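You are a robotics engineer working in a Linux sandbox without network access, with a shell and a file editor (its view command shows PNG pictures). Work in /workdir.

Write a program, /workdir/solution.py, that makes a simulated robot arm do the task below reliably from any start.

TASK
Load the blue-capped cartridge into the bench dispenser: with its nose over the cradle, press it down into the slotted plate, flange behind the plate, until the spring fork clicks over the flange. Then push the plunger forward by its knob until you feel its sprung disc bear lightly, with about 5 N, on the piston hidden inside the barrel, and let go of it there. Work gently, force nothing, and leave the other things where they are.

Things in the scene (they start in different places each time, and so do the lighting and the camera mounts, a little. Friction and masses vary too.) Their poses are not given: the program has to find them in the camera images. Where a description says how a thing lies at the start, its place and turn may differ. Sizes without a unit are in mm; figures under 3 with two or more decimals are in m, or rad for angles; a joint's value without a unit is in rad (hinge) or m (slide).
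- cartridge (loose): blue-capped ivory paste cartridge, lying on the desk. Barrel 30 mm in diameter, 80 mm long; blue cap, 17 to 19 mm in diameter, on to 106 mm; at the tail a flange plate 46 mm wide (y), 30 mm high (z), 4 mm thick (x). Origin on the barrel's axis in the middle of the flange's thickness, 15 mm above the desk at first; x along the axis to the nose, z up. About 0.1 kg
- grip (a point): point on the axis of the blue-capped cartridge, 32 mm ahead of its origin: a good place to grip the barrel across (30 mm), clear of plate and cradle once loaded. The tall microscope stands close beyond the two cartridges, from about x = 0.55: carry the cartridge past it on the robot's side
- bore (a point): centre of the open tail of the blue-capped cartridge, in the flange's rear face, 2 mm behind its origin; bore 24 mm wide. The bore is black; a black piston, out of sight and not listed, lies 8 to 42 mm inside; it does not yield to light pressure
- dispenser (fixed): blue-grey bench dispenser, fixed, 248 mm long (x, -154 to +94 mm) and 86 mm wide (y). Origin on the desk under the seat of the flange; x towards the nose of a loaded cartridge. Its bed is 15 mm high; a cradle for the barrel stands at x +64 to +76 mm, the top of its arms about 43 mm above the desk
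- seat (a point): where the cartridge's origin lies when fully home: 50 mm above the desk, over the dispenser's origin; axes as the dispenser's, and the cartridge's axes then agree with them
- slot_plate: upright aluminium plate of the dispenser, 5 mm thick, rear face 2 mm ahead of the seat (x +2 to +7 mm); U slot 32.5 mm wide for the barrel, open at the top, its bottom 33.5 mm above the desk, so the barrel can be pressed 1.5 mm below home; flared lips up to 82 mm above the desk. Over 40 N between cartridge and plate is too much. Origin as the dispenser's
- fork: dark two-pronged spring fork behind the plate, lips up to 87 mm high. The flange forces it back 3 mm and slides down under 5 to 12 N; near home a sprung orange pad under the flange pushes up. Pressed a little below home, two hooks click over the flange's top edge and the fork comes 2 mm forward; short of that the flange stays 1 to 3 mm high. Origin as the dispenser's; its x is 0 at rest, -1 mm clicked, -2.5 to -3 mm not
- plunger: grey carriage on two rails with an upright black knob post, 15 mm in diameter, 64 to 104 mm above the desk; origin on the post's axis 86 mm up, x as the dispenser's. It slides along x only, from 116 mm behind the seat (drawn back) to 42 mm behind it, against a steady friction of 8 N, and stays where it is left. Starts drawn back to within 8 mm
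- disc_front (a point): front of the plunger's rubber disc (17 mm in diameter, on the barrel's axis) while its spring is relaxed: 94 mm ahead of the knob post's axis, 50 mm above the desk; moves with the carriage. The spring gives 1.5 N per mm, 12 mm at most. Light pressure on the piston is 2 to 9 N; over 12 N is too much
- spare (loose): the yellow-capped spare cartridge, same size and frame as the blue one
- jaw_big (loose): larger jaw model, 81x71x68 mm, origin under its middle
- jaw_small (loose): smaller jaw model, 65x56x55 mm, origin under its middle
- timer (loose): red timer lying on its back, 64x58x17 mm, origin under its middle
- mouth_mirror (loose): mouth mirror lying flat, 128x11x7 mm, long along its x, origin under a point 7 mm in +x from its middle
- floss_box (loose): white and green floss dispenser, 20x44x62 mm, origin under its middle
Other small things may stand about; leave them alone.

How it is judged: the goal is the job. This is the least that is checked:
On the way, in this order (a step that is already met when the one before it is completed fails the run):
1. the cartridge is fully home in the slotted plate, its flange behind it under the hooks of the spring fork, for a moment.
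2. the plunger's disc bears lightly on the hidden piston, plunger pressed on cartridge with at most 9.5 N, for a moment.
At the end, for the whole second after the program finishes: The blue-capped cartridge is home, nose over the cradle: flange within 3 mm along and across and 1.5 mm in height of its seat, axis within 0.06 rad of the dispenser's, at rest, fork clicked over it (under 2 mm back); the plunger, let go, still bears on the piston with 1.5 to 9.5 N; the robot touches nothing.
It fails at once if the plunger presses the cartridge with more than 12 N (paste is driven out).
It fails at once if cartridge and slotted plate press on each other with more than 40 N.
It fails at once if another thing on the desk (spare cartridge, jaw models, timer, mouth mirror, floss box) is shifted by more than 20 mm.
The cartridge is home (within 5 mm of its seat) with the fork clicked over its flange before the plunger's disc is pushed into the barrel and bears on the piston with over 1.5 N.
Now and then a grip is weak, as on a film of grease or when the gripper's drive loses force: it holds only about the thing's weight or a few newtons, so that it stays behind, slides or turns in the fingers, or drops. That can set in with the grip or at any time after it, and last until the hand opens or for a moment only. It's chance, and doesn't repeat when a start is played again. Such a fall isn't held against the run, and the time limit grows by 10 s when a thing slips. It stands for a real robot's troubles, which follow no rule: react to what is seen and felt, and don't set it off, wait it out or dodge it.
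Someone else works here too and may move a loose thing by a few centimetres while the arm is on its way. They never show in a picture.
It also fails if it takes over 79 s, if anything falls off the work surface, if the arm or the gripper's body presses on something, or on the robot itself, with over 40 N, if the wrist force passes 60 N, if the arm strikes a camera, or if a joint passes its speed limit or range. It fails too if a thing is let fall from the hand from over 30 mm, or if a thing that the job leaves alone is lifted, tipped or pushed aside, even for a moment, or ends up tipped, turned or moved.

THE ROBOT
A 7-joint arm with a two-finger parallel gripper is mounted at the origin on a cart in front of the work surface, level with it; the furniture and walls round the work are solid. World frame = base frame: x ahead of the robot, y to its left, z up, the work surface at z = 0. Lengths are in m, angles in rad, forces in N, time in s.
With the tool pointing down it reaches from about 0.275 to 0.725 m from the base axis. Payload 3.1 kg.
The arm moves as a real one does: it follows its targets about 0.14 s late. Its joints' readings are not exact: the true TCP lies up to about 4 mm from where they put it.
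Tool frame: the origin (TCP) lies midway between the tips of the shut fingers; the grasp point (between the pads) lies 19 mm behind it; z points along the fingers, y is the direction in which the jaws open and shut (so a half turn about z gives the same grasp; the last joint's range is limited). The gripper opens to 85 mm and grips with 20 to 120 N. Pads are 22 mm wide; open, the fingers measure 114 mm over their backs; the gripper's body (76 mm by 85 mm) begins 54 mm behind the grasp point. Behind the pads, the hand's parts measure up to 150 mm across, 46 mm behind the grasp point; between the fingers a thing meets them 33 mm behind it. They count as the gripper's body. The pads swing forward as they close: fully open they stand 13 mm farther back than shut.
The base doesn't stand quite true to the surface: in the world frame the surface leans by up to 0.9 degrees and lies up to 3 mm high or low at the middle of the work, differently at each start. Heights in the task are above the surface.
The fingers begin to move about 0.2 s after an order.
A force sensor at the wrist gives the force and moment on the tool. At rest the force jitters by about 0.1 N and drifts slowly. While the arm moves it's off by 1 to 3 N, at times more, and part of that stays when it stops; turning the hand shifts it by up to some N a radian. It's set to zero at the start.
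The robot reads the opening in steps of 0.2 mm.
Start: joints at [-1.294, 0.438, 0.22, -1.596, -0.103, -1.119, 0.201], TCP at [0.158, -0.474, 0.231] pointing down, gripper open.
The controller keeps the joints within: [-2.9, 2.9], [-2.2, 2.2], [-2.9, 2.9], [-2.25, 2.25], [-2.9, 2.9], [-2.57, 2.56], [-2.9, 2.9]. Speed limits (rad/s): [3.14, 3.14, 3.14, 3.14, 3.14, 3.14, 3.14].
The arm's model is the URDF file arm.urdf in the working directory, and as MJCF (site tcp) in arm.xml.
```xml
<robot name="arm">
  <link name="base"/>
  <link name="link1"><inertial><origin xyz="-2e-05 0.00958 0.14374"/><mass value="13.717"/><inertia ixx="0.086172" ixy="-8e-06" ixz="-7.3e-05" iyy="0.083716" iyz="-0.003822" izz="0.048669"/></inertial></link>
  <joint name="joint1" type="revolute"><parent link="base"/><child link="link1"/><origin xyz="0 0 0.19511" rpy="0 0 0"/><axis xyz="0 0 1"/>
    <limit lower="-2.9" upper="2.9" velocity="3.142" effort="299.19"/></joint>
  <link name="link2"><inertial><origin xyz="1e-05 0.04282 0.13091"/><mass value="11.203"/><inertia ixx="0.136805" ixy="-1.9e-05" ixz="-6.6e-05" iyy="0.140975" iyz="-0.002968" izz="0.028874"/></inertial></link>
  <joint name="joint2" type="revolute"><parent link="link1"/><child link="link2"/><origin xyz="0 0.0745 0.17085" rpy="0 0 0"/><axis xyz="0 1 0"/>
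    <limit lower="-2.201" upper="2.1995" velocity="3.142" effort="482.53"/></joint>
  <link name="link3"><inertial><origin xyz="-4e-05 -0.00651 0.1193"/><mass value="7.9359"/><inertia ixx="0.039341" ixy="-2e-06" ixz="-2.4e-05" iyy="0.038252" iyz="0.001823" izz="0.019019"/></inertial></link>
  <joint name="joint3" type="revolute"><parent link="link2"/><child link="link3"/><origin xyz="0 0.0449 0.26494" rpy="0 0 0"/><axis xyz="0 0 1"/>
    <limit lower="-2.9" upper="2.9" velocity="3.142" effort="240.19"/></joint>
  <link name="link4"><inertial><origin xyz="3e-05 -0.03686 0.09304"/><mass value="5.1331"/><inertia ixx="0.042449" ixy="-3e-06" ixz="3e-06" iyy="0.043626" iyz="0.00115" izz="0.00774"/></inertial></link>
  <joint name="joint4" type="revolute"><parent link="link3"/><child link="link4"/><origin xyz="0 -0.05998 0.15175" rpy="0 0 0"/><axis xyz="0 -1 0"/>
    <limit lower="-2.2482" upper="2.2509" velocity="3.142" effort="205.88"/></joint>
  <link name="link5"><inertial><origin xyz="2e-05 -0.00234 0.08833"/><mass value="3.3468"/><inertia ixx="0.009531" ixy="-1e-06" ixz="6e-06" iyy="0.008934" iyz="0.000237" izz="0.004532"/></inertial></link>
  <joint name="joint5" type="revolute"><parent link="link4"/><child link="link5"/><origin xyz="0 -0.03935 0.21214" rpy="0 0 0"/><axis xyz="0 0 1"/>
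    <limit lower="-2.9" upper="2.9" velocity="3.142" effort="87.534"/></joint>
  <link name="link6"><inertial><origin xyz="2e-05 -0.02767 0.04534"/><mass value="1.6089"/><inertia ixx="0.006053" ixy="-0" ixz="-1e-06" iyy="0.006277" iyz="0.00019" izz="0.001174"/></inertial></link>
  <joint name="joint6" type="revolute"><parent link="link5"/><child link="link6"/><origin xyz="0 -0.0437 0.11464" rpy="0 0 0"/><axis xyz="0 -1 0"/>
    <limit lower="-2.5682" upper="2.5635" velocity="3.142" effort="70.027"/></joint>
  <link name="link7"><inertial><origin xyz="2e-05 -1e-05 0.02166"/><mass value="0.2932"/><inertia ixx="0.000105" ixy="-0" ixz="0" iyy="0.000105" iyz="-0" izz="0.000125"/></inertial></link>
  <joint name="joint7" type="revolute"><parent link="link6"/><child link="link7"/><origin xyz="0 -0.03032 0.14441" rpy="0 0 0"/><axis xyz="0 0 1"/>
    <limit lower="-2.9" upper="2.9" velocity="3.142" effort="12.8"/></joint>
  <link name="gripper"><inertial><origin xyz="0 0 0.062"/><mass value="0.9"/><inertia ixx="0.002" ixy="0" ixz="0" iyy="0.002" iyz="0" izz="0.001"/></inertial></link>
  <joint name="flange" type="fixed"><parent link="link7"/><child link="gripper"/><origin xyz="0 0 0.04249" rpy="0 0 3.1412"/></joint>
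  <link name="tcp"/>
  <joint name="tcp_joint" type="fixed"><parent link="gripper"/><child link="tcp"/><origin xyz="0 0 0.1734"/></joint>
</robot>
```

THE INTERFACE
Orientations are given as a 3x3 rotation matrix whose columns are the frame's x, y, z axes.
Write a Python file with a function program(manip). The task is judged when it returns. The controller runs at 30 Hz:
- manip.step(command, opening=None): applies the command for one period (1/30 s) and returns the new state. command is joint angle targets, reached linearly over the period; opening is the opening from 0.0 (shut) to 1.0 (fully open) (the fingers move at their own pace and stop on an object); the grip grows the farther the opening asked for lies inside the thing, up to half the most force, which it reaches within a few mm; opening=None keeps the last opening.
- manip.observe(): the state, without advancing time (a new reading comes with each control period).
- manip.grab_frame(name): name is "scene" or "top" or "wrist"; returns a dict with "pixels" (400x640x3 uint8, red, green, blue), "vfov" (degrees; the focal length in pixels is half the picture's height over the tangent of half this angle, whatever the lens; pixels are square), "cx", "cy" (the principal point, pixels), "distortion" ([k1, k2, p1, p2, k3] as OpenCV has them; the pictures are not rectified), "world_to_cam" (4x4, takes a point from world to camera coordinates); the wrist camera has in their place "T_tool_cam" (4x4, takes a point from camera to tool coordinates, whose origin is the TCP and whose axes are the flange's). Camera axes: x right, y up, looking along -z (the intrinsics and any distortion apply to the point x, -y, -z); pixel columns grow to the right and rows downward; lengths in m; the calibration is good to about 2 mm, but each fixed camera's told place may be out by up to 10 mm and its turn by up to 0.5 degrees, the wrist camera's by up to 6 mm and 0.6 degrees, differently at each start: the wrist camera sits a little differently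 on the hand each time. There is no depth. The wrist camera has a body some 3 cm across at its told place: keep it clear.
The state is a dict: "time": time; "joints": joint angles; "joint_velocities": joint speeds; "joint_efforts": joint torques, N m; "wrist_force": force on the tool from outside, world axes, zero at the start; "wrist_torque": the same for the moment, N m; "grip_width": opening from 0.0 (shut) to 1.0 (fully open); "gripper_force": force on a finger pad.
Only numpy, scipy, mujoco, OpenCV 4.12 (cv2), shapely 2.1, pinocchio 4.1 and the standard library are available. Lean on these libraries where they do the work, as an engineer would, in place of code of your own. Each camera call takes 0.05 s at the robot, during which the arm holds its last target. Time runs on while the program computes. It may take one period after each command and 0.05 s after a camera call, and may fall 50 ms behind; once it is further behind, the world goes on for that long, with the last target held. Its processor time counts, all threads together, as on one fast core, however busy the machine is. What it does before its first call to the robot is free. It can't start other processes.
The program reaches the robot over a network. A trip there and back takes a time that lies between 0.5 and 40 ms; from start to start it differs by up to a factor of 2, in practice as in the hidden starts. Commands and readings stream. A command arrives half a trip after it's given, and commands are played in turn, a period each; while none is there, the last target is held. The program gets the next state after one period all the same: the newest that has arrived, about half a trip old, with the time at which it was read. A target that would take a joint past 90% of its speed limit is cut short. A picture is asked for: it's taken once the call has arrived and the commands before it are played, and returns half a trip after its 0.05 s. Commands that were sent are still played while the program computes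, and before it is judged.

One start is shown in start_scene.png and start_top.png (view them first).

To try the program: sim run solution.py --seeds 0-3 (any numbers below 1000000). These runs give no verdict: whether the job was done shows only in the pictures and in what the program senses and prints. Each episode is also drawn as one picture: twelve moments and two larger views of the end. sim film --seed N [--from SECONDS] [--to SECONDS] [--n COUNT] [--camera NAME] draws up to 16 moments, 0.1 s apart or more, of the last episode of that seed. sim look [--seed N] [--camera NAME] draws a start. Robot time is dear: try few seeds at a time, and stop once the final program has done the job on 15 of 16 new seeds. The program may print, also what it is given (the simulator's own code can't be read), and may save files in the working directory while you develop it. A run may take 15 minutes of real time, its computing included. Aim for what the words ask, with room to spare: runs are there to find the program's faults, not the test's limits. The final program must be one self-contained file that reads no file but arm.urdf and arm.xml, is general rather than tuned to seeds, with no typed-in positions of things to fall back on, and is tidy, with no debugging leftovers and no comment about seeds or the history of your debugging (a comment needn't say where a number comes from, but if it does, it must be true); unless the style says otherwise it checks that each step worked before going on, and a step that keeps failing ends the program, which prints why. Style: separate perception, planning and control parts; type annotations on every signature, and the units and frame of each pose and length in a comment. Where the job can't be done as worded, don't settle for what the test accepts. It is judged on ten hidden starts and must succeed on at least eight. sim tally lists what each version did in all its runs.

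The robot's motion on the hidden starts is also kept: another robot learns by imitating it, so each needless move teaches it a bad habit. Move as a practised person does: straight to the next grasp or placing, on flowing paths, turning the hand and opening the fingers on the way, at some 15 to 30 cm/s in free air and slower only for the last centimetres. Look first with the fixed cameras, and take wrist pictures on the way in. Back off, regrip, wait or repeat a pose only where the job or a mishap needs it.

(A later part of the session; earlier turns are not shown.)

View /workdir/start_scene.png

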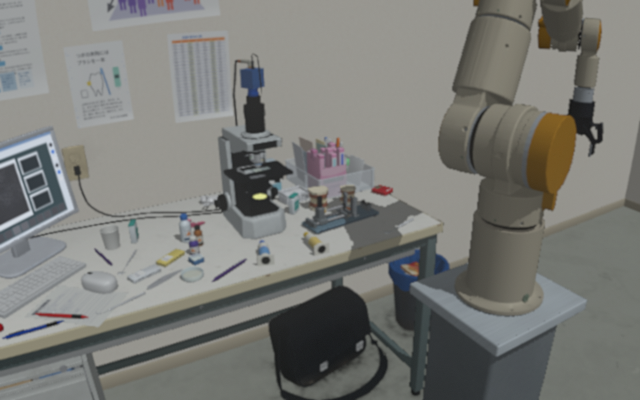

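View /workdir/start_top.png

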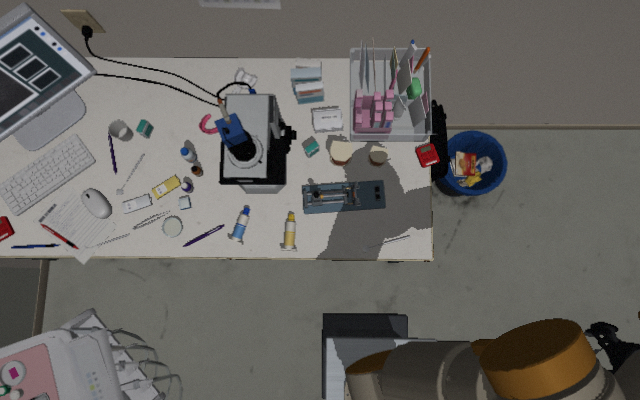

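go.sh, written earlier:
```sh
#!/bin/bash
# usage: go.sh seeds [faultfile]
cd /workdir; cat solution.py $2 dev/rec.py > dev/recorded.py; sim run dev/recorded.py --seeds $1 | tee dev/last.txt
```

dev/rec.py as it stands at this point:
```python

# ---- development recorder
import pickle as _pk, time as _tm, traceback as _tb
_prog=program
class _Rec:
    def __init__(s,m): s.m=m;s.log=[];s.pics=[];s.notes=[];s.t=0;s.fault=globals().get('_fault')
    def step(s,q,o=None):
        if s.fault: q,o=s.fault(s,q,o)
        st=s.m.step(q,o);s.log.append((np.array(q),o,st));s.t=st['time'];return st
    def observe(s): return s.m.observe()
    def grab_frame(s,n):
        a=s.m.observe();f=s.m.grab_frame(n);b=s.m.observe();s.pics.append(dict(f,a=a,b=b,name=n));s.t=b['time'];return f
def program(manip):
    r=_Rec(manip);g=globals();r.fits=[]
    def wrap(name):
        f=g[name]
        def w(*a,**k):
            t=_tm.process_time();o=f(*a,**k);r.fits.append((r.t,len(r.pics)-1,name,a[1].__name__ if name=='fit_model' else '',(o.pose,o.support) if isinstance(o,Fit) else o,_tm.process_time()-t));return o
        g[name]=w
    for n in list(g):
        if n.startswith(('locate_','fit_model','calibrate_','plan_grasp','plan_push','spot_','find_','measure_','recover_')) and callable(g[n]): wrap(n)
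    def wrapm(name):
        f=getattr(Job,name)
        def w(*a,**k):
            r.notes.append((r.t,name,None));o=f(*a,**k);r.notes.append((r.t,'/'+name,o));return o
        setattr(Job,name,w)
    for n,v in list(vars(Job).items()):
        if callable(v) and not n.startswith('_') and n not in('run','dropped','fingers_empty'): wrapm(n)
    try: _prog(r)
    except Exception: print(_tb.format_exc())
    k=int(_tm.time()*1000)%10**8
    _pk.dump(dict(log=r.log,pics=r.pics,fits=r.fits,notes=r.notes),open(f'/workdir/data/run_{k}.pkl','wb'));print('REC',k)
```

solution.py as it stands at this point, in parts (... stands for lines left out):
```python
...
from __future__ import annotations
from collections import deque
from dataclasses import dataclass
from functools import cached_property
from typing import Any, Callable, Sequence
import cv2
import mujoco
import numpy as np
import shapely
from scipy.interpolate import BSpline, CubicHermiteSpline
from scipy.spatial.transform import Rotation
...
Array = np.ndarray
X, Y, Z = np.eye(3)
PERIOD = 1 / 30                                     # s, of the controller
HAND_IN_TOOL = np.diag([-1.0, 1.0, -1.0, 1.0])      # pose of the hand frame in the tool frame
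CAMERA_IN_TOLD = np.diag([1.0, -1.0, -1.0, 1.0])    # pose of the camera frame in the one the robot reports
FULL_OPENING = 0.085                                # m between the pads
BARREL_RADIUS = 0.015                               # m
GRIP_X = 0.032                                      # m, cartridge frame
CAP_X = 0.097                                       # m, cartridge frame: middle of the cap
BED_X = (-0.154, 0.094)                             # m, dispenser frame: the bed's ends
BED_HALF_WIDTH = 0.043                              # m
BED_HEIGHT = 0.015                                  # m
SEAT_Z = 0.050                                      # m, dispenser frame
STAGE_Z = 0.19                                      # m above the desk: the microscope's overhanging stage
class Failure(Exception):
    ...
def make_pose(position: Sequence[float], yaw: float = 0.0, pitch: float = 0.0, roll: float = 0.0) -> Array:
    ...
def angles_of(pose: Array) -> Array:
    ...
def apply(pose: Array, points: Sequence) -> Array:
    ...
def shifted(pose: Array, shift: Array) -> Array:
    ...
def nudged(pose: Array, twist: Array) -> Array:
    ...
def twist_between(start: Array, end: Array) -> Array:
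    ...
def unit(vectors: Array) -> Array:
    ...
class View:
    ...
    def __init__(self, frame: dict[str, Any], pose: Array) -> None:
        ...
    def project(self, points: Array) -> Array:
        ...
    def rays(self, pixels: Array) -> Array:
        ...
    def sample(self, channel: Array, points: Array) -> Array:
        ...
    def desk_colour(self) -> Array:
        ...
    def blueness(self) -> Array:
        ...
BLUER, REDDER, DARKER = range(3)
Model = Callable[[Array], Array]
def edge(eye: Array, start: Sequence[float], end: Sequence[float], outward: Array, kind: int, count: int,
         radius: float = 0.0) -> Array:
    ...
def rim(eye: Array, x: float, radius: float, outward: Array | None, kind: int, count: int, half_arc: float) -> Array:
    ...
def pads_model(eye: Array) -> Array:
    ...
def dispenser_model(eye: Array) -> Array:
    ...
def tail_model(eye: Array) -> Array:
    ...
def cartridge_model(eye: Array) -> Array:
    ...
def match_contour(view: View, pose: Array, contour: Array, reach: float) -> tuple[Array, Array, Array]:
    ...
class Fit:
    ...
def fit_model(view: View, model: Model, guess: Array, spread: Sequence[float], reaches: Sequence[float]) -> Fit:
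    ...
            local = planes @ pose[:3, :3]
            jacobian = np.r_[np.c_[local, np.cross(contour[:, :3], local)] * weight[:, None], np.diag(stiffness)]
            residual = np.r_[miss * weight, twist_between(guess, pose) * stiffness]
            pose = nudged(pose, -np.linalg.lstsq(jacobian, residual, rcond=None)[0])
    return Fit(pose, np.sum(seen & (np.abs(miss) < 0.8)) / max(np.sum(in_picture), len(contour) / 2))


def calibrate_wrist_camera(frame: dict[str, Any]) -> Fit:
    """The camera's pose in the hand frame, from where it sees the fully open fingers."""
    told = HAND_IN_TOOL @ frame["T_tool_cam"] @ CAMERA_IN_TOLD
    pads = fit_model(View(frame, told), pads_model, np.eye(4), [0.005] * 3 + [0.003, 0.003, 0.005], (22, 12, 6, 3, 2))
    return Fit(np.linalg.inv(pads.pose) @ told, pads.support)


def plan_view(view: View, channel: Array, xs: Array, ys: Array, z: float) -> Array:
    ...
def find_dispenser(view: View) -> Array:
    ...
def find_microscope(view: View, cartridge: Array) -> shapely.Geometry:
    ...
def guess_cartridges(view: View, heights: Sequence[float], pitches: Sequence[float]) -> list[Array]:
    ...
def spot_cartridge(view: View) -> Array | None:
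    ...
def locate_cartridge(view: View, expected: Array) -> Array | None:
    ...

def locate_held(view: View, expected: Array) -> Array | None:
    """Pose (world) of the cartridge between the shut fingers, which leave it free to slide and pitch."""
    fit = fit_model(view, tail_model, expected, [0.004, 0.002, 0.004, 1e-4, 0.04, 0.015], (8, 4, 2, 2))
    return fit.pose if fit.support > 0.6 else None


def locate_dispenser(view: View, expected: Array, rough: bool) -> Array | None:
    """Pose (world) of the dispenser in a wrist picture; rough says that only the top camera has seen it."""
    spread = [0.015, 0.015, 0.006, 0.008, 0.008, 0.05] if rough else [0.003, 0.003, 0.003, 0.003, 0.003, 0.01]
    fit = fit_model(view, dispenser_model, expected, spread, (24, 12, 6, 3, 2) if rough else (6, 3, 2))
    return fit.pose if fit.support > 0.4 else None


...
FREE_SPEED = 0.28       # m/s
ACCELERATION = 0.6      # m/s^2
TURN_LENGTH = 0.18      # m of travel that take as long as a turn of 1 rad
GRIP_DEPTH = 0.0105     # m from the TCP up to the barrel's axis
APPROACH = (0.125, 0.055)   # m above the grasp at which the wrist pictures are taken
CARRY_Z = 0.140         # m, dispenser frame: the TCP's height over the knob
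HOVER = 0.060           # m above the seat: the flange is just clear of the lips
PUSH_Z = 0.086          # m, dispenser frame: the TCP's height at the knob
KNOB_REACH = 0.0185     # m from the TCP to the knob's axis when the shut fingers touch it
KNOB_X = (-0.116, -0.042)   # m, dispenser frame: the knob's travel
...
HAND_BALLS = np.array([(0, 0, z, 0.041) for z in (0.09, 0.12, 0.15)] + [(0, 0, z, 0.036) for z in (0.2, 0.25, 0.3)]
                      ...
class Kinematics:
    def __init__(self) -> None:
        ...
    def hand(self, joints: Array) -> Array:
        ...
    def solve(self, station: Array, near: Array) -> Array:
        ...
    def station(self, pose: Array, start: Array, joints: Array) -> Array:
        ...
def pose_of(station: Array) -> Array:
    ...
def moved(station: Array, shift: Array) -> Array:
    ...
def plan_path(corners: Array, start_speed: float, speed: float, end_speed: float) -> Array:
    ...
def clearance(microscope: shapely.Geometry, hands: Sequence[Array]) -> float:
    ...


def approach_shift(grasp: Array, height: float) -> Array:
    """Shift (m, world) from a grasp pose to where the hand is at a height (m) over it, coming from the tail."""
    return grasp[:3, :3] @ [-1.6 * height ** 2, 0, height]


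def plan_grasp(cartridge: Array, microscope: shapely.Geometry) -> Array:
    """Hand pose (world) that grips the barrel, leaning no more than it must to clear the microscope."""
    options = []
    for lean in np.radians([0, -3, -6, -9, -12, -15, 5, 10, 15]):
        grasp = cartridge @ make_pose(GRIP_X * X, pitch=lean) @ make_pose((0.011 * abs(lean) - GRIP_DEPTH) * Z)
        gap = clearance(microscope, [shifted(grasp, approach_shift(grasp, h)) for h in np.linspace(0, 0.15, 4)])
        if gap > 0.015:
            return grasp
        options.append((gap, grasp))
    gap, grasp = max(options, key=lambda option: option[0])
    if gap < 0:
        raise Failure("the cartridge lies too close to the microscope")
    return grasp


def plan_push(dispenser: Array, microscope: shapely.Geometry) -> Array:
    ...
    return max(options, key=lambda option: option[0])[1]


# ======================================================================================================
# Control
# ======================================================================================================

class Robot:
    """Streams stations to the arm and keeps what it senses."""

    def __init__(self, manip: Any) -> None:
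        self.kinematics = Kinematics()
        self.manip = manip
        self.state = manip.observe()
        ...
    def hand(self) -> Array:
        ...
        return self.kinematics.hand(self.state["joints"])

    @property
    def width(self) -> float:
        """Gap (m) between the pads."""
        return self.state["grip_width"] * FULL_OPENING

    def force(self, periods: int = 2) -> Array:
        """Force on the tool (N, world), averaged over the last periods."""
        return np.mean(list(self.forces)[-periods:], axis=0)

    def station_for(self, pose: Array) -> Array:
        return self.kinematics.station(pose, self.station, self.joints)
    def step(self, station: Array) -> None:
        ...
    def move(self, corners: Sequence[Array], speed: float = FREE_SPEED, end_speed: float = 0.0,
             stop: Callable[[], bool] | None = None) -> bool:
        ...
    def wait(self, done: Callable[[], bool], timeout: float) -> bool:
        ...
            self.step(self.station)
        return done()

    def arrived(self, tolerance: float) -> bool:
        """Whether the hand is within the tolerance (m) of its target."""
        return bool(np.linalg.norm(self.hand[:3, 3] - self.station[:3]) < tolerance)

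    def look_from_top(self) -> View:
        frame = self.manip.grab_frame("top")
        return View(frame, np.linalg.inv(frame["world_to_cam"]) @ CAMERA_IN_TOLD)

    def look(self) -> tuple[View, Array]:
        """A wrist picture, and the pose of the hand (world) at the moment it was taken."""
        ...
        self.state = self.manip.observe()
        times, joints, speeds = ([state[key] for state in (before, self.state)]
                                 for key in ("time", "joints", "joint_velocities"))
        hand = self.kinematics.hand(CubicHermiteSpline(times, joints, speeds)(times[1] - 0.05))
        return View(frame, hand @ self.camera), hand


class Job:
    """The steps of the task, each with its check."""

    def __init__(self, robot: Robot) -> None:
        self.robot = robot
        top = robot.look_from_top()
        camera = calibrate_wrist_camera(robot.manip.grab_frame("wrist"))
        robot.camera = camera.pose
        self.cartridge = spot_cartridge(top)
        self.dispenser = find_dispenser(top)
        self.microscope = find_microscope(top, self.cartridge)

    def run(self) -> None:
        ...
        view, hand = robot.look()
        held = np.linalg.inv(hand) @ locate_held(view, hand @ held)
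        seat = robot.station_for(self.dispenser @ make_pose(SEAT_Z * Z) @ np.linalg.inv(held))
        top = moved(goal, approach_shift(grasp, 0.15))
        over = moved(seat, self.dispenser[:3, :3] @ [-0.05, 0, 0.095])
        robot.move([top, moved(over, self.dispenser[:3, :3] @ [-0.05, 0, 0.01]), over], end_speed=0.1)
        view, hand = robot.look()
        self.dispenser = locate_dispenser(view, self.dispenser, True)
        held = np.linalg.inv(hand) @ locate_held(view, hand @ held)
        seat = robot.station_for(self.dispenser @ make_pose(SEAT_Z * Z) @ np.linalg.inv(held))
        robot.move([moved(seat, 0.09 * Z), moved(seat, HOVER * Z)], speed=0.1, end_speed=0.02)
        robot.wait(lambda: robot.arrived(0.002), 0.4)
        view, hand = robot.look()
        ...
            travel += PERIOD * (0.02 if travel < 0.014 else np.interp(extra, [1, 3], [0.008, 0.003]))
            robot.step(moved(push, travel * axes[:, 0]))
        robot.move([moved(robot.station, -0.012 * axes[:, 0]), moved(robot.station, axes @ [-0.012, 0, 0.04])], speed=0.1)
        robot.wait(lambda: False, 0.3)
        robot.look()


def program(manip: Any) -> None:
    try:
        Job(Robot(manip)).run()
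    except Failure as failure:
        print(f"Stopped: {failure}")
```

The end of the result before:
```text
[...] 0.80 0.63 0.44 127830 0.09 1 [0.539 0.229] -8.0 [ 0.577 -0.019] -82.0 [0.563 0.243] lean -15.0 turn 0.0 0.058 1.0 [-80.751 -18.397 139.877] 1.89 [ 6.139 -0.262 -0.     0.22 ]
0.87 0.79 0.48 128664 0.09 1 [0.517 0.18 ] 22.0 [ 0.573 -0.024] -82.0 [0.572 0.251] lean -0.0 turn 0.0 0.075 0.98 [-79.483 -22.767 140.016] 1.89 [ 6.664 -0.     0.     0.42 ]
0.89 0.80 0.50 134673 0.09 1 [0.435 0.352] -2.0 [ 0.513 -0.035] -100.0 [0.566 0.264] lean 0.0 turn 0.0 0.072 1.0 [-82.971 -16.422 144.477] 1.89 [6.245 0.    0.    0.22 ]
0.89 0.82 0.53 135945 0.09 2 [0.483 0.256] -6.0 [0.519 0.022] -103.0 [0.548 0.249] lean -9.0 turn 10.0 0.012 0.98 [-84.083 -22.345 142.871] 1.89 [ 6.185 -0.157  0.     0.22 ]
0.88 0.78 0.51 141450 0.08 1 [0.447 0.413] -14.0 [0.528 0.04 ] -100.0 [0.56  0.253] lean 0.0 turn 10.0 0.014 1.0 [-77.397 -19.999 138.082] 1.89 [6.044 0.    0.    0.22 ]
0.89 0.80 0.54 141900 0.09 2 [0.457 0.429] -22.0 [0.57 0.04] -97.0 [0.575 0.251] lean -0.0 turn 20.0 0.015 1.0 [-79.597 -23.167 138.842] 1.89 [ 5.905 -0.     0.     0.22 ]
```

```bash
cd /workdir; cat > dev/ana.py <<'E'
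import sys,glob,pickle,time,re,os;sys.path.insert(0,'/workdir');os.chdir('/workdir')
from solution import *
import solution as S
np.set_printoptions(precision=2,suppress=True,linewidth=220)
KIN=Kinematics()
def runs():
    t=open('/workdir/dev/last.txt').read()
    return {int(s):k for s,k in re.findall(r'seed (\d+): (?:(?!\nseed ).)*?REC (\d+)',t,re.S)}
def load(k):
    d=pickle.load(open(f'/workdir/data/run_{k}.pkl','rb'));L=d['log']
    d['t']=np.array([s['time'] for q,o,s in L]);d['C']=np.array([KIN.hand(q) for q,o,s in L]);d['A']=np.array([KIN.hand(s['joints']) for q,o,s in L])
    d['F']=np.array([s['wrist_force'] for q,o,s in L]);d['M']=np.array([s['wrist_torque'] for q,o,s in L]);d['w']=np.array([s['grip_width']*85 for q,o,s in L]);d['g']=np.array([s['gripper_force'] for q,o,s in L]);d['o']=np.array([o*85 for q,o,s in L])
    ds=[f[4] for f in d['fits'] if f[2]=='locate_dispenser' and f[4] is not None];d['D']=ds[-1] if ds else np.eye(4)
    d['cam']=[f[4][0] for f in d['fits'] if f[2]=='calibrate_wrist_camera'][-1]
    return d
def p6(T): return np.r_[T[:3,3]*1000,np.degrees(angles_of(T))]
def picpose(d,i,lag=.05):
    p=d['pics'][i];a,b=p['a'],p['b']
    return KIN.hand(CubicHermiteSpline([a['time'],b['time']],[a['joints'],b['joints']],[a['joint_velocities'],b['joint_velocities']])(b['time']-lag))
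def view(d,i): return View(d['pics'][i],picpose(d,i)@d['cam'])
def plot(rows,name,W=1500,H=260):
    ims=[];cols=[(0,0,220),(0,150,0),(220,0,0),(0,0,0),(200,0,200),(0,160,200)]
    for title,x,ys in rows:
        ys=np.array(ys,float).reshape(len(x),-1);im=np.full((H,W,3),255,np.uint8);lo,hi=ys.min(),ys.max()+1e-6
        fx=lambda v:50+(v-x.min())/(np.ptp(x)+1e-9)*(W-60);fy=lambda v:H-20-(v-lo)/(hi-lo)*(H-35)
        def ticks(a,b,n):
            s=10**np.floor(np.log10((b-a)/n));s*=next(m for m in(1,2,5,10) if (b-a)/s/m<=n);return np.arange(np.ceil(a/s)*s,b,s)
        for v in ticks(lo,hi,9):cv2.line(im,(50,int(fy(v))),(W,int(fy(v))),(225,)*3);cv2.putText(im,'%g'%round(v,4),(2,int(fy(v))+4),0,.4,(0,0,0))
        for v in ticks(x.min(),x.max(),W//55):cv2.line(im,(int(fx(v)),0),(int(fx(v)),H-18),(225,)*3);cv2.putText(im,'%g'%round(v,4),(int(fx(v))-8,H-4),0,.4,(0,0,0))
        for y,c in zip(ys.T,cols):cv2.polylines(im,[np.round(np.c_[fx(x),fy(y)]*16).astype(np.int32)],False,c,1,cv2.LINE_AA,4)
        cv2.putText(im,title,(60,14),0,.5,(0,0,0));ims.append(im)
    if name: cv2.imwrite(name,np.vstack(ims))
    return np.vstack(ims)
def overview(d,t0=0,t1=99,name='pics/p.png'):
    m=(d['t']>t0)&(d['t']<t1);t=d['t'][m];R=d['D'][:3,:3];A=d['A'][m][:,:3,3];C=d['C'][m][:,:3,3]
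    plot([('speed',t,np.linalg.norm(np.gradient(A,t,axis=0),axis=1)),('pos disp',t,(A-d['D'][:3,3])@R*1000),('err',t,(A-C)@R*1000),('F disp xyz=rgb',t,d['F'][m]@R),('M',t,d['M'][m]@R),('w,g,o',t,np.c_[d['w'],d['g'],d['o']][m])],name)
def fits(d):
    for t,i,n,m,o,c in d['fits']:
        if n=='fit_model':print('   %.2f pic%d %s sup %.2f %dms'%(t,i,m,o[1],c*1000),p6(o[0]),'inhand',p6(np.linalg.inv(picpose(d,i))@o[0]) if 'tail' in m else '')
def montage(d,name='pics/m.png',box=(120,0,580,400),n=4,which=None):
    ims=[]
    for i,p in enumerate(d['pics']):
        if p['name']=='wrist' and (which is None or i in which):
            im=p['pixels'][box[1]:box[3],box[0]:box[2],::-1].copy();cv2.putText(im,'%d t=%.1f'%(i,p['b']['time']),(5,18),0,.6,(0,0,255),2);ims.append(im)
    ims+=[ims[0]*0]*(-len(ims)%n);cv2.imwrite(name,np.vstack([np.hstack(ims[i:i+n]) for i in range(0,len(ims),n)]))
if __name__=='__main__':
    k=sys.argv[1];d=load(runs().get(int(k),k));fits(d);overview(d,*map(float,sys.argv[2:4]));montage(d)
    for n in d['notes']:print('%.2f'%n[0],n[1],n[2] if np.isscalar(n[2]) else '',end=' | ')
E
dev/go.sh 1; python3 dev/ana.py 1
```

View /workdir/pics/p.png

View /workdir/pics/m.png

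```text
seed 1: ran (7.67 s, 0.21 s of it while the program computed)
  peaks (forces smoothed over 0.04 s; joint_speed as a share of its limit): {'wrist_N': 8.09, 'joint_speed': 0.22}
  printed:
    Traceback (most recent call last):
      File "/workdir/dev/recorded.py", line 705, in program
        try: _prog(r)
             ~~~~~^^^
      File "/workdir/dev/recorded.py", line 674, in program
        Job(Robot(manip)).run()
        ~~~~~~~~~~~~~~~~~~~~~^^
      File "/workdir/dev/recorded.py", line 619, in run
        held = np.linalg.inv(hand) @ locate_held(view, hand @ held)
               ~~~~~~~~~~~~~~~~~~~~^~~~~~~~~~~~~~~~~~~~~~~~~~~~~~~~
    ValueError: matmul: Input operand 1 does not have enough dimensions (has 0, gufunc core with signature (n?,k),(k,m?)->(n?,m?) requires 1)
    
    REC 16650566
seed 1 drawn, picture: /workdir/pics/film_16_1.png
1 run
   0.15 pic1 pads_model sup 1.00 22ms [ 3.7  -3.67  3.14  0.27 -0.03 -0.09] inhand 
   0.15 pic1 cartridge_model sup 0.77 8ms [455.   311.51  15.   -31.94   0.     0.  ] inhand 
   0.15 pic1 cartridge_model sup 0.31 7ms [563.24 235.64  15.   147.44  -0.     0.  ] inhand 
   0.15 pic1 dispenser_model sup 1.00 12ms [519.08  19.26  -0.01 -77.19   0.    -0.  ] inhand 
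   4.01 pic2 cartridge_model sup 0.97 19ms [465.18 300.89  14.98 -32.16   0.09  -0.  ] inhand 
   4.62 pic3 cartridge_model sup 1.00 17ms [464.35 300.19  16.95 -32.29   0.06  -0.  ] inhand 
   6.37 pic4 tail_model sup 0.00 13ms [461.75 297.89  39.53 -32.41   0.14  -0.32] inhand [-32.    0.   10.5   0.    0.   -0. ]
```

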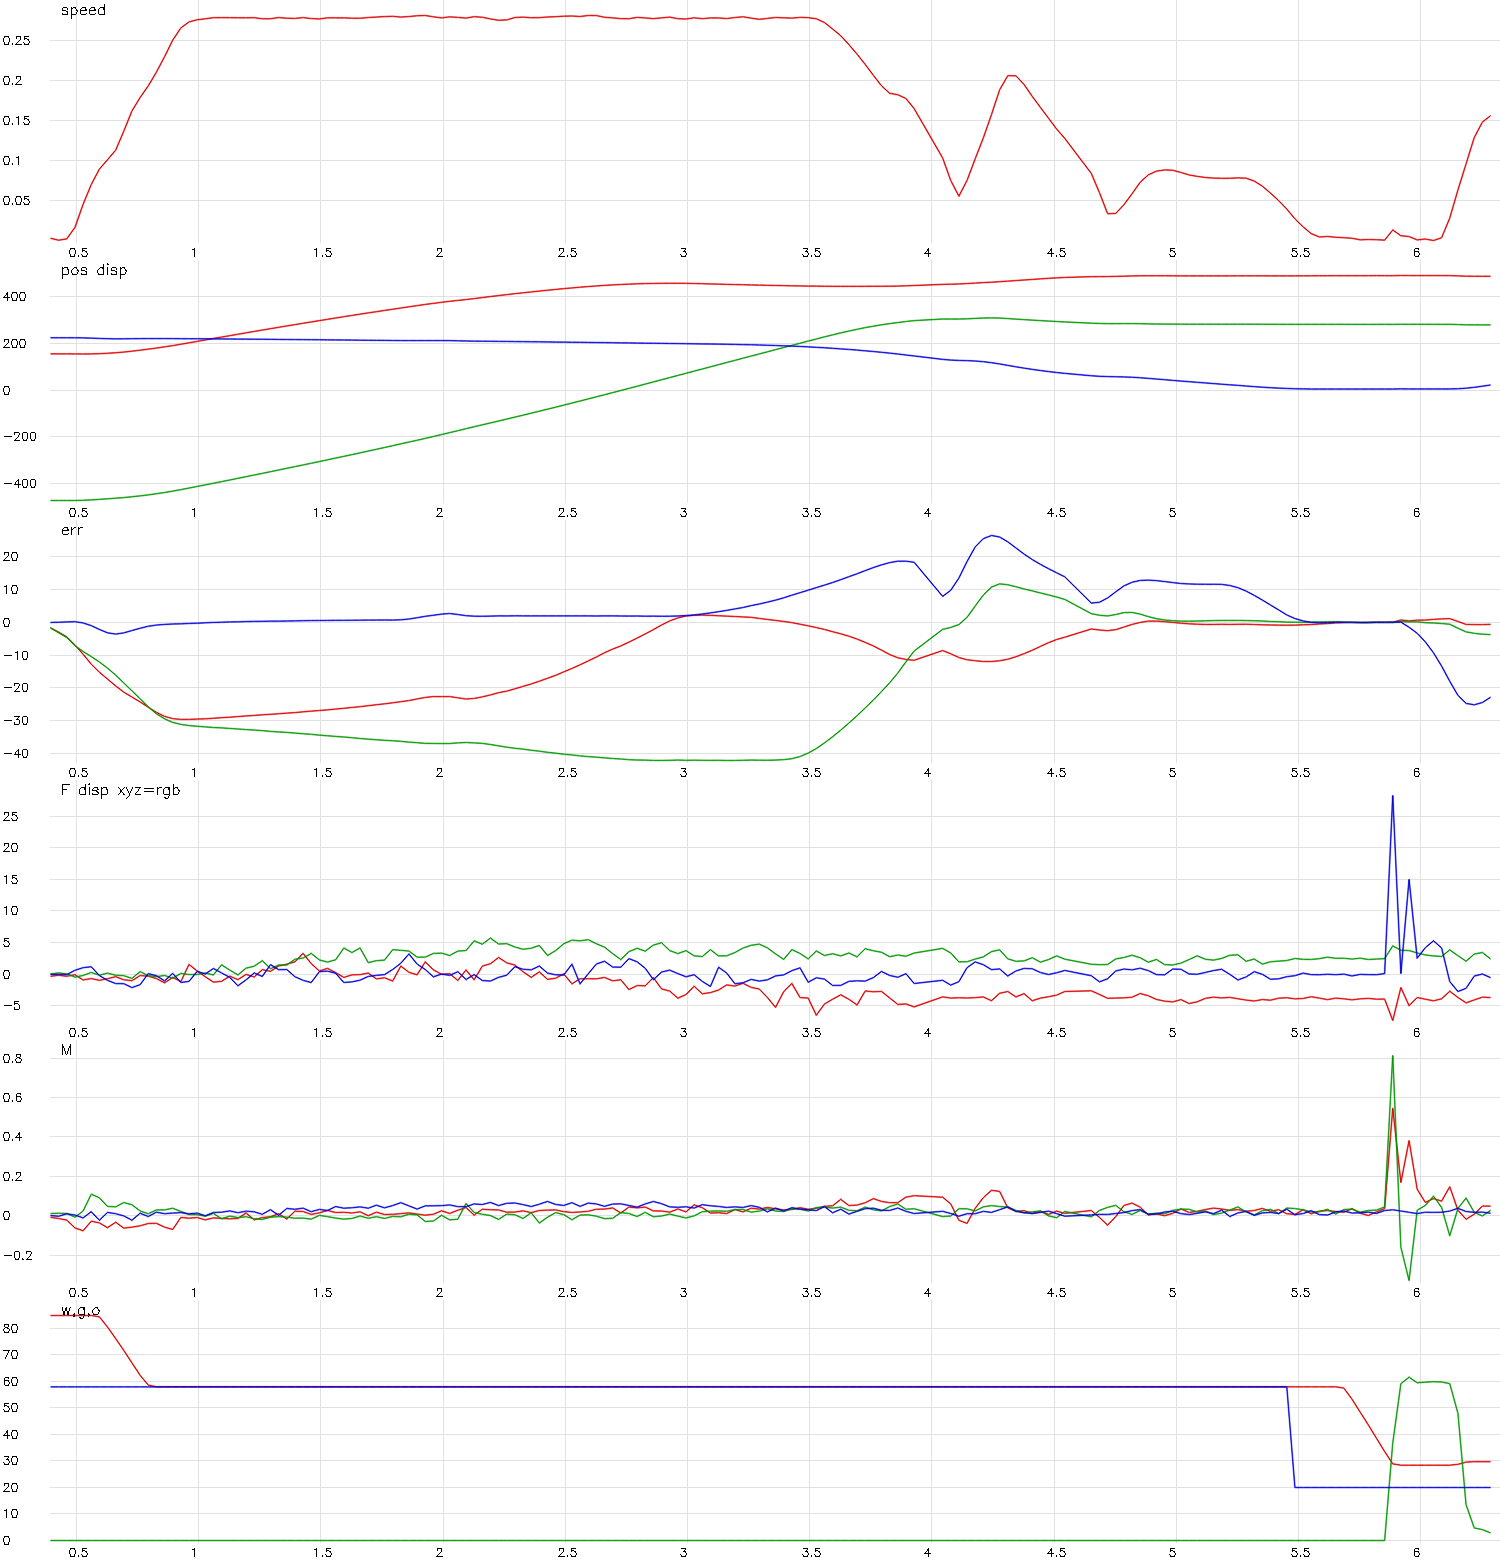

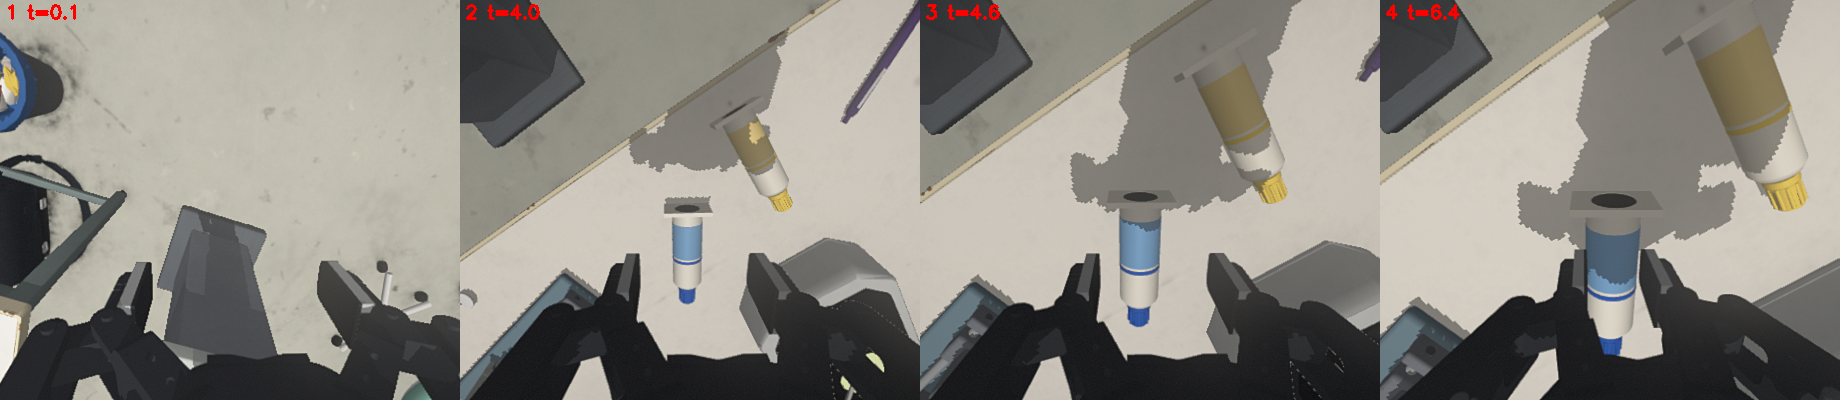

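```bash
cd /workdir; python3 - <<'E'
s=open('solution.py').read()
i=s.index('class Job:');j=s.index('def program(')
s=s[:i]+'''class Slip(Exception):
    """The grip did not hold; the text says what showed it."""


class Job:
    """The steps of the task, each with its check."""

    def __init__(self, robot: Robot) -> None:
        self.robot = robot
        top = robot.look_from_top()
        robot.calibrate()
        cartridge = spot_cartridge(top)
        if cartridge is None:
            raise Failure("the blue-capped cartridge is not in sight")
        self.cartridge = cartridge                          # pose (world) where it was last seen
        self.rest = cartridge                               # pose (world) from which it was first picked up
        self.held = np.eye(4)                               # its pose in the hand frame, once gripped
        self.dispenser = find_dispenser(top)                # pose (world)
        self.microscope = find_microscope(top, cartridge)   # footprint (m, world)
        self.free_force = np.zeros(3)                       # N, world: the last reading out of contact

    def run(self) -> None:
        for _ in range(ATTEMPTS):
            try:
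                self.reach()
                self.grip()
                if not self.in_slot():
                    self.carry()
                self.press()
                if self.release():
                    break
                print("The fork has not clicked; gripping again.")
            except Slip as slip:
                print(f"The cartridge slipped ({slip}); picking it up again.")
                self.recover()
        else:
            raise Failure(f"the cartridge is not home after {ATTEMPTS} attempts")
        self.push_plunger()

    def reach(self) -> None:
        """Bring the open fingers round the barrel, looking on the way in."""
        robot = self.robot
        robot.opening = REACH_OPENING
        for _ in range(6):
            grasp = plan_grasp(self.cartridge, self.microscope)
            goal = robot.station_for(grasp)
            corners, end_speed = plan_approach(robot.station, goal)
            if end_speed == 0:
                break
            robot.move(corners, end_speed=end_speed)
            self.find_cartridge()
        else:
            raise Failure("the cartridge does not stay where it was seen")
        zero = robot.force(5)
        if not robot.move(corners, speed=0.08, stop=lambda: np.linalg.norm(robot.force() - zero) > 10):
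            robot.move([moved(robot.measured_station(), 0.002 * Z)], speed=0.05)

    def find_cartridge(self) -> None:
        cartridge = locate_cartridge(self.robot.look()[0], self.cartridge)
        if cartridge is None:
            raise Failure("the cartridge is not in sight")
        self.cartridge = cartridge

    def grip(self) -> None:
        robot = self.robot
        robot.opening = 2 * BARREL_RADIUS + 0.001
        robot.wait(lambda: robot.width < 0.042, 0.6)
        self.free_force = robot.force(4)
        robot.opening = GRIP_OPENING
        if not robot.wait(lambda: robot.pad_force > 40, 0.7):
            raise Slip("no firm grip came")
        self.held = np.linalg.inv(robot.hand) @ self.cartridge

    def in_slot(self) -> bool:
        """Whether the flange was last seen between fork and plate."""
        x, y, z, _, _, yaw = twist_between(self.dispenser, self.cartridge)
        return abs(x) < 0.008 and abs(y) < 0.004 and z < SEAT_Z + HOVER - 0.01 and abs(yaw) < 0.12

    def seat_station(self) -> Array:
        """The station that puts the held cartridge home, nose a shade high so that the cradle takes no load."""
        seat = self.dispenser @ make_pose(SEAT_Z * Z, pitch=-0.012)
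        return self.robot.station_for(seat @ np.linalg.inv(self.held))

    def move_holding(self, corners: Sequence[Array], speed: float, end_speed: float) -> View:
        """Move with the cartridge, then look at how it sits in the fingers."""
        robot = self.robot
        if not robot.move(corners, speed, end_speed, stop=lambda: robot.pad_force < 20):
            raise Slip("the pads lost their force")
        view, hand = robot.look()
        cartridge = locate_held(view, hand @ self.held)
        if cartridge is None:
            raise Slip("it is not where it was in the fingers")
        self.cartridge, self.held = cartridge, np.linalg.inv(hand) @ cartridge
        return view

    def carry(self) -> None:
        """Lift the cartridge over the plunger to just above the slot, locating the dispenser on the way."""
        robot = self.robot
        start = robot.station
        self.move_holding([over(start, 0.03)], FREE_SPEED, 0.1)
        seat, axes = self.seat_station(), self.dispenser[:3, :3]
        corners = [over(start, 0.15), moved(seat, axes @ [-0.1, 0, 0.105]), moved(seat, axes @ [-0.04, 0, 0.092])]
        self.sight_dispenser(self.move_holding(corners, FREE_SPEED, 0.1), True)
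        seat = self.seat_station()
        self.sight_dispenser(self.move_holding([moved(seat, 0.088 * Z), moved(seat, HOVER * Z)], 0.1, 0.02), False)
        robot.move([moved(self.seat_station(), axes @ [0, 0, HOVER - 0.012])], 0.03, 0.03)
        self.free_force = robot.force(8)

    def sight_dispenser(self, view: View, rough: bool) -> None:
        dispenser = locate_dispenser(view, self.dispenser, rough)
        if dispenser is None:
            raise Failure("the wrist camera cannot make out the dispenser")
        self.dispenser = dispenser

    def press(self) -> None:
        """Press the cartridge down the slot, giving way sideways, until it bears on the slot's bottom."""
        robot = self.robot
        seat, axes = self.seat_station(), self.dispenser[:3, :3]
        place = np.array([0, 0, (robot.station[:3] - seat[:3]) @ axes[:, 2]])  # m from the seat, dispenser axes
        for _ in range(240):
            force = (robot.force() - self.free_force) @ axes
            height = (robot.hand[:3, 3] - seat[:3]) @ axes[:, 2]
            if force[2] > 22 or height < -0.004:
                break
            place[:2] += 0.0002 * PERIOD * (force[:2] - np.clip(force[:2], -2, 2))
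            place[2] -= PERIOD * np.interp(place[2], [0, 0.008], [0.006, 0.025]) * np.interp(force[2], [14, 22], [1, 0.3])
            robot.step(moved(seat, axes @ place))
        robot.look()

    def release(self) -> bool:
        robot = self.robot
        robot.opening = REACH_OPENING
        robot.wait(lambda: robot.width > 0.034, 1.0)
        robot.move([moved(robot.station, 0.025 * Z)], end_speed=0.08)
        self.cartridge = locate_cartridge(robot.look()[0], self.dispenser @ make_pose(SEAT_Z * Z))
        return True

    def recover(self) -> None:
        robot = self.robot
        robot.wait(lambda: False, 0.3)
        robot.look()
        robot.opening = REACH_OPENING
        robot.wait(lambda: robot.width > 0.04, 1.0)
        self.find_cartridge()

    def push_plunger(self) -> None:
        robot, axes = self.robot, self.dispenser[:3, :3]
        push = robot.station_for(plan_push(self.dispenser, self.microscope))
        robot.move([moved(robot.station, 0.055 * Z), moved(robot.station, axes @ [-0.04, 0, 0.055])], end_speed=0.15)
        robot.look()
        robot.opening = 0.0
        robot.move([moved(push, 0.032 * Z), push], speed=0.15)
        robot.wait(lambda: robot.arrived(0.001), 0.4)
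        robot.look()
        travel, levels = 0.0, []
        while travel < 0.074:
            force = -robot.force(3) @ axes[:, 0]
            if 0.018 < travel < 0.028:
                levels.append(force)
            extra = force - np.median(levels) if travel > 0.028 else 0
            if extra > 4.5:
                break
            travel += PERIOD * (0.02 if travel < 0.014 else np.interp(extra, [1, 3], [0.008, 0.003]))
            robot.step(moved(push, travel * axes[:, 0]))
        robot.move([moved(robot.station, -0.012 * axes[:, 0]), moved(robot.station, axes @ [-0.012, 0, 0.04])], speed=0.1)
        robot.wait(lambda: False, 0.3)
        robot.look()


'''+s[j:]
s=s.replace('''def plan_grasp(''','''def over(station: Array, height: float) -> Array:
    """The station on the way in to a grasp's station, at a height (m) over it."""
    return moved(station, approach_shift(pose_of(station), height))


def plan_approach(start: Array, grasp: Array) -> tuple[list[Array], float]:
    """Corners from a station to the next look at the cartridge, or into the grasp, and the speed (m/s) there."""
    x, y, height = twist_between(pose_of(grasp), pose_of(start))[:3]
    turn = abs(grasp[3] - start[3])
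    high, low = APPROACH
    slack = np.interp(height, [0.035, low], [0.006, 0.012])  # m the fingers may be off, sideways
    if height < low + 0.015 and abs(y) < slack and abs(x) < 0.025 and turn < 0.2:
        return ([over(grasp, 0.025), grasp] if height > 0.035 else [grasp]), 0.0
    distance = np.hypot(x, y)
    if distance < 0.08 and turn < 0.8:
        rise = [moved(start, (low + 0.01 - height) * Z)] if height < low - 0.01 else []
        return [*rise, over(grasp, low)], 0.08
    if distance < 0.5:
        return [moved(start, max(grasp[2] + 0.17 - start[2], 0.0) * Z), over(grasp, high + 0.04), over(grasp, high)], 0.12
    sweep = (start + grasp) / 2  # round the robot's own base
    sweep[:3] = np.r_[0.48 * unit(sweep[:2]), 0.21]
    return [sweep, over(grasp, high + 0.06), over(grasp, high)], 0.12


def plan_grasp(''')
s=s.replace('''    def force(self''','''    @property
    def pad_force(self) -> float:
        """Force (N) on a pad."""
        return self.state["gripper_force"]

    def measured_station(self) -> Array:
        """The commanded station, moved to where the hand really is."""
        return np.r_[self.hand[:3, 3], self.station[3:]]

    def force(self''')
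s=s.replace('''    def look_from_top''','''    def calibrate(self) -> None:
        """Find how the wrist camera sits on the hand; the fingers must be fully open."""
        camera = calibrate_wrist_camera(self.manip.grab_frame("wrist"))
        if camera.support < 0.6:
            raise Failure("the wrist camera cannot make out the fingers")
        self.camera = camera.pose

    def look_from_top''')
s=s.replace('''class Robot:''','''ATTEMPTS = 5
REACH_OPENING = 0.050   # m
GRIP_OPENING = 0.020    # m, well inside the barrel


class Robot:''')
open('solution.py','w').write(s)
E
dev/go.sh 1; python3 dev/ana.py 1 5
```

View /workdir/pics/p.png

View /workdir/pics/m.png

```text
seed 1: ran (25.4 s, 0.23 s of it while the program computed)
  peaks (forces smoothed over 0.04 s; joint_speed as a share of its limit): {'wrist_N': 14.59, 'joint_speed': 0.23}
  printed:
    REC 16822856
seed 1 drawn, picture: /workdir/pics/film_17_1.png
1 run
Traceback (most recent call last):
  File "/workdir/dev/ana.py", line 47, in <module>
    k=sys.argv[1];d=load(runs().get(int(k),k));fits(d);overview(d,*map(float,sys.argv[2:4]));montage(d)
                    ~~~~^^^^^^^^^^^^^^^^^^^^^^
  File "/workdir/dev/ana.py", line 10, in load
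    d=pickle.load(open(f'/workdir/data/run_{k}.pkl','rb'));L=d['log']
ModuleNotFoundError: No module named 'program'
```

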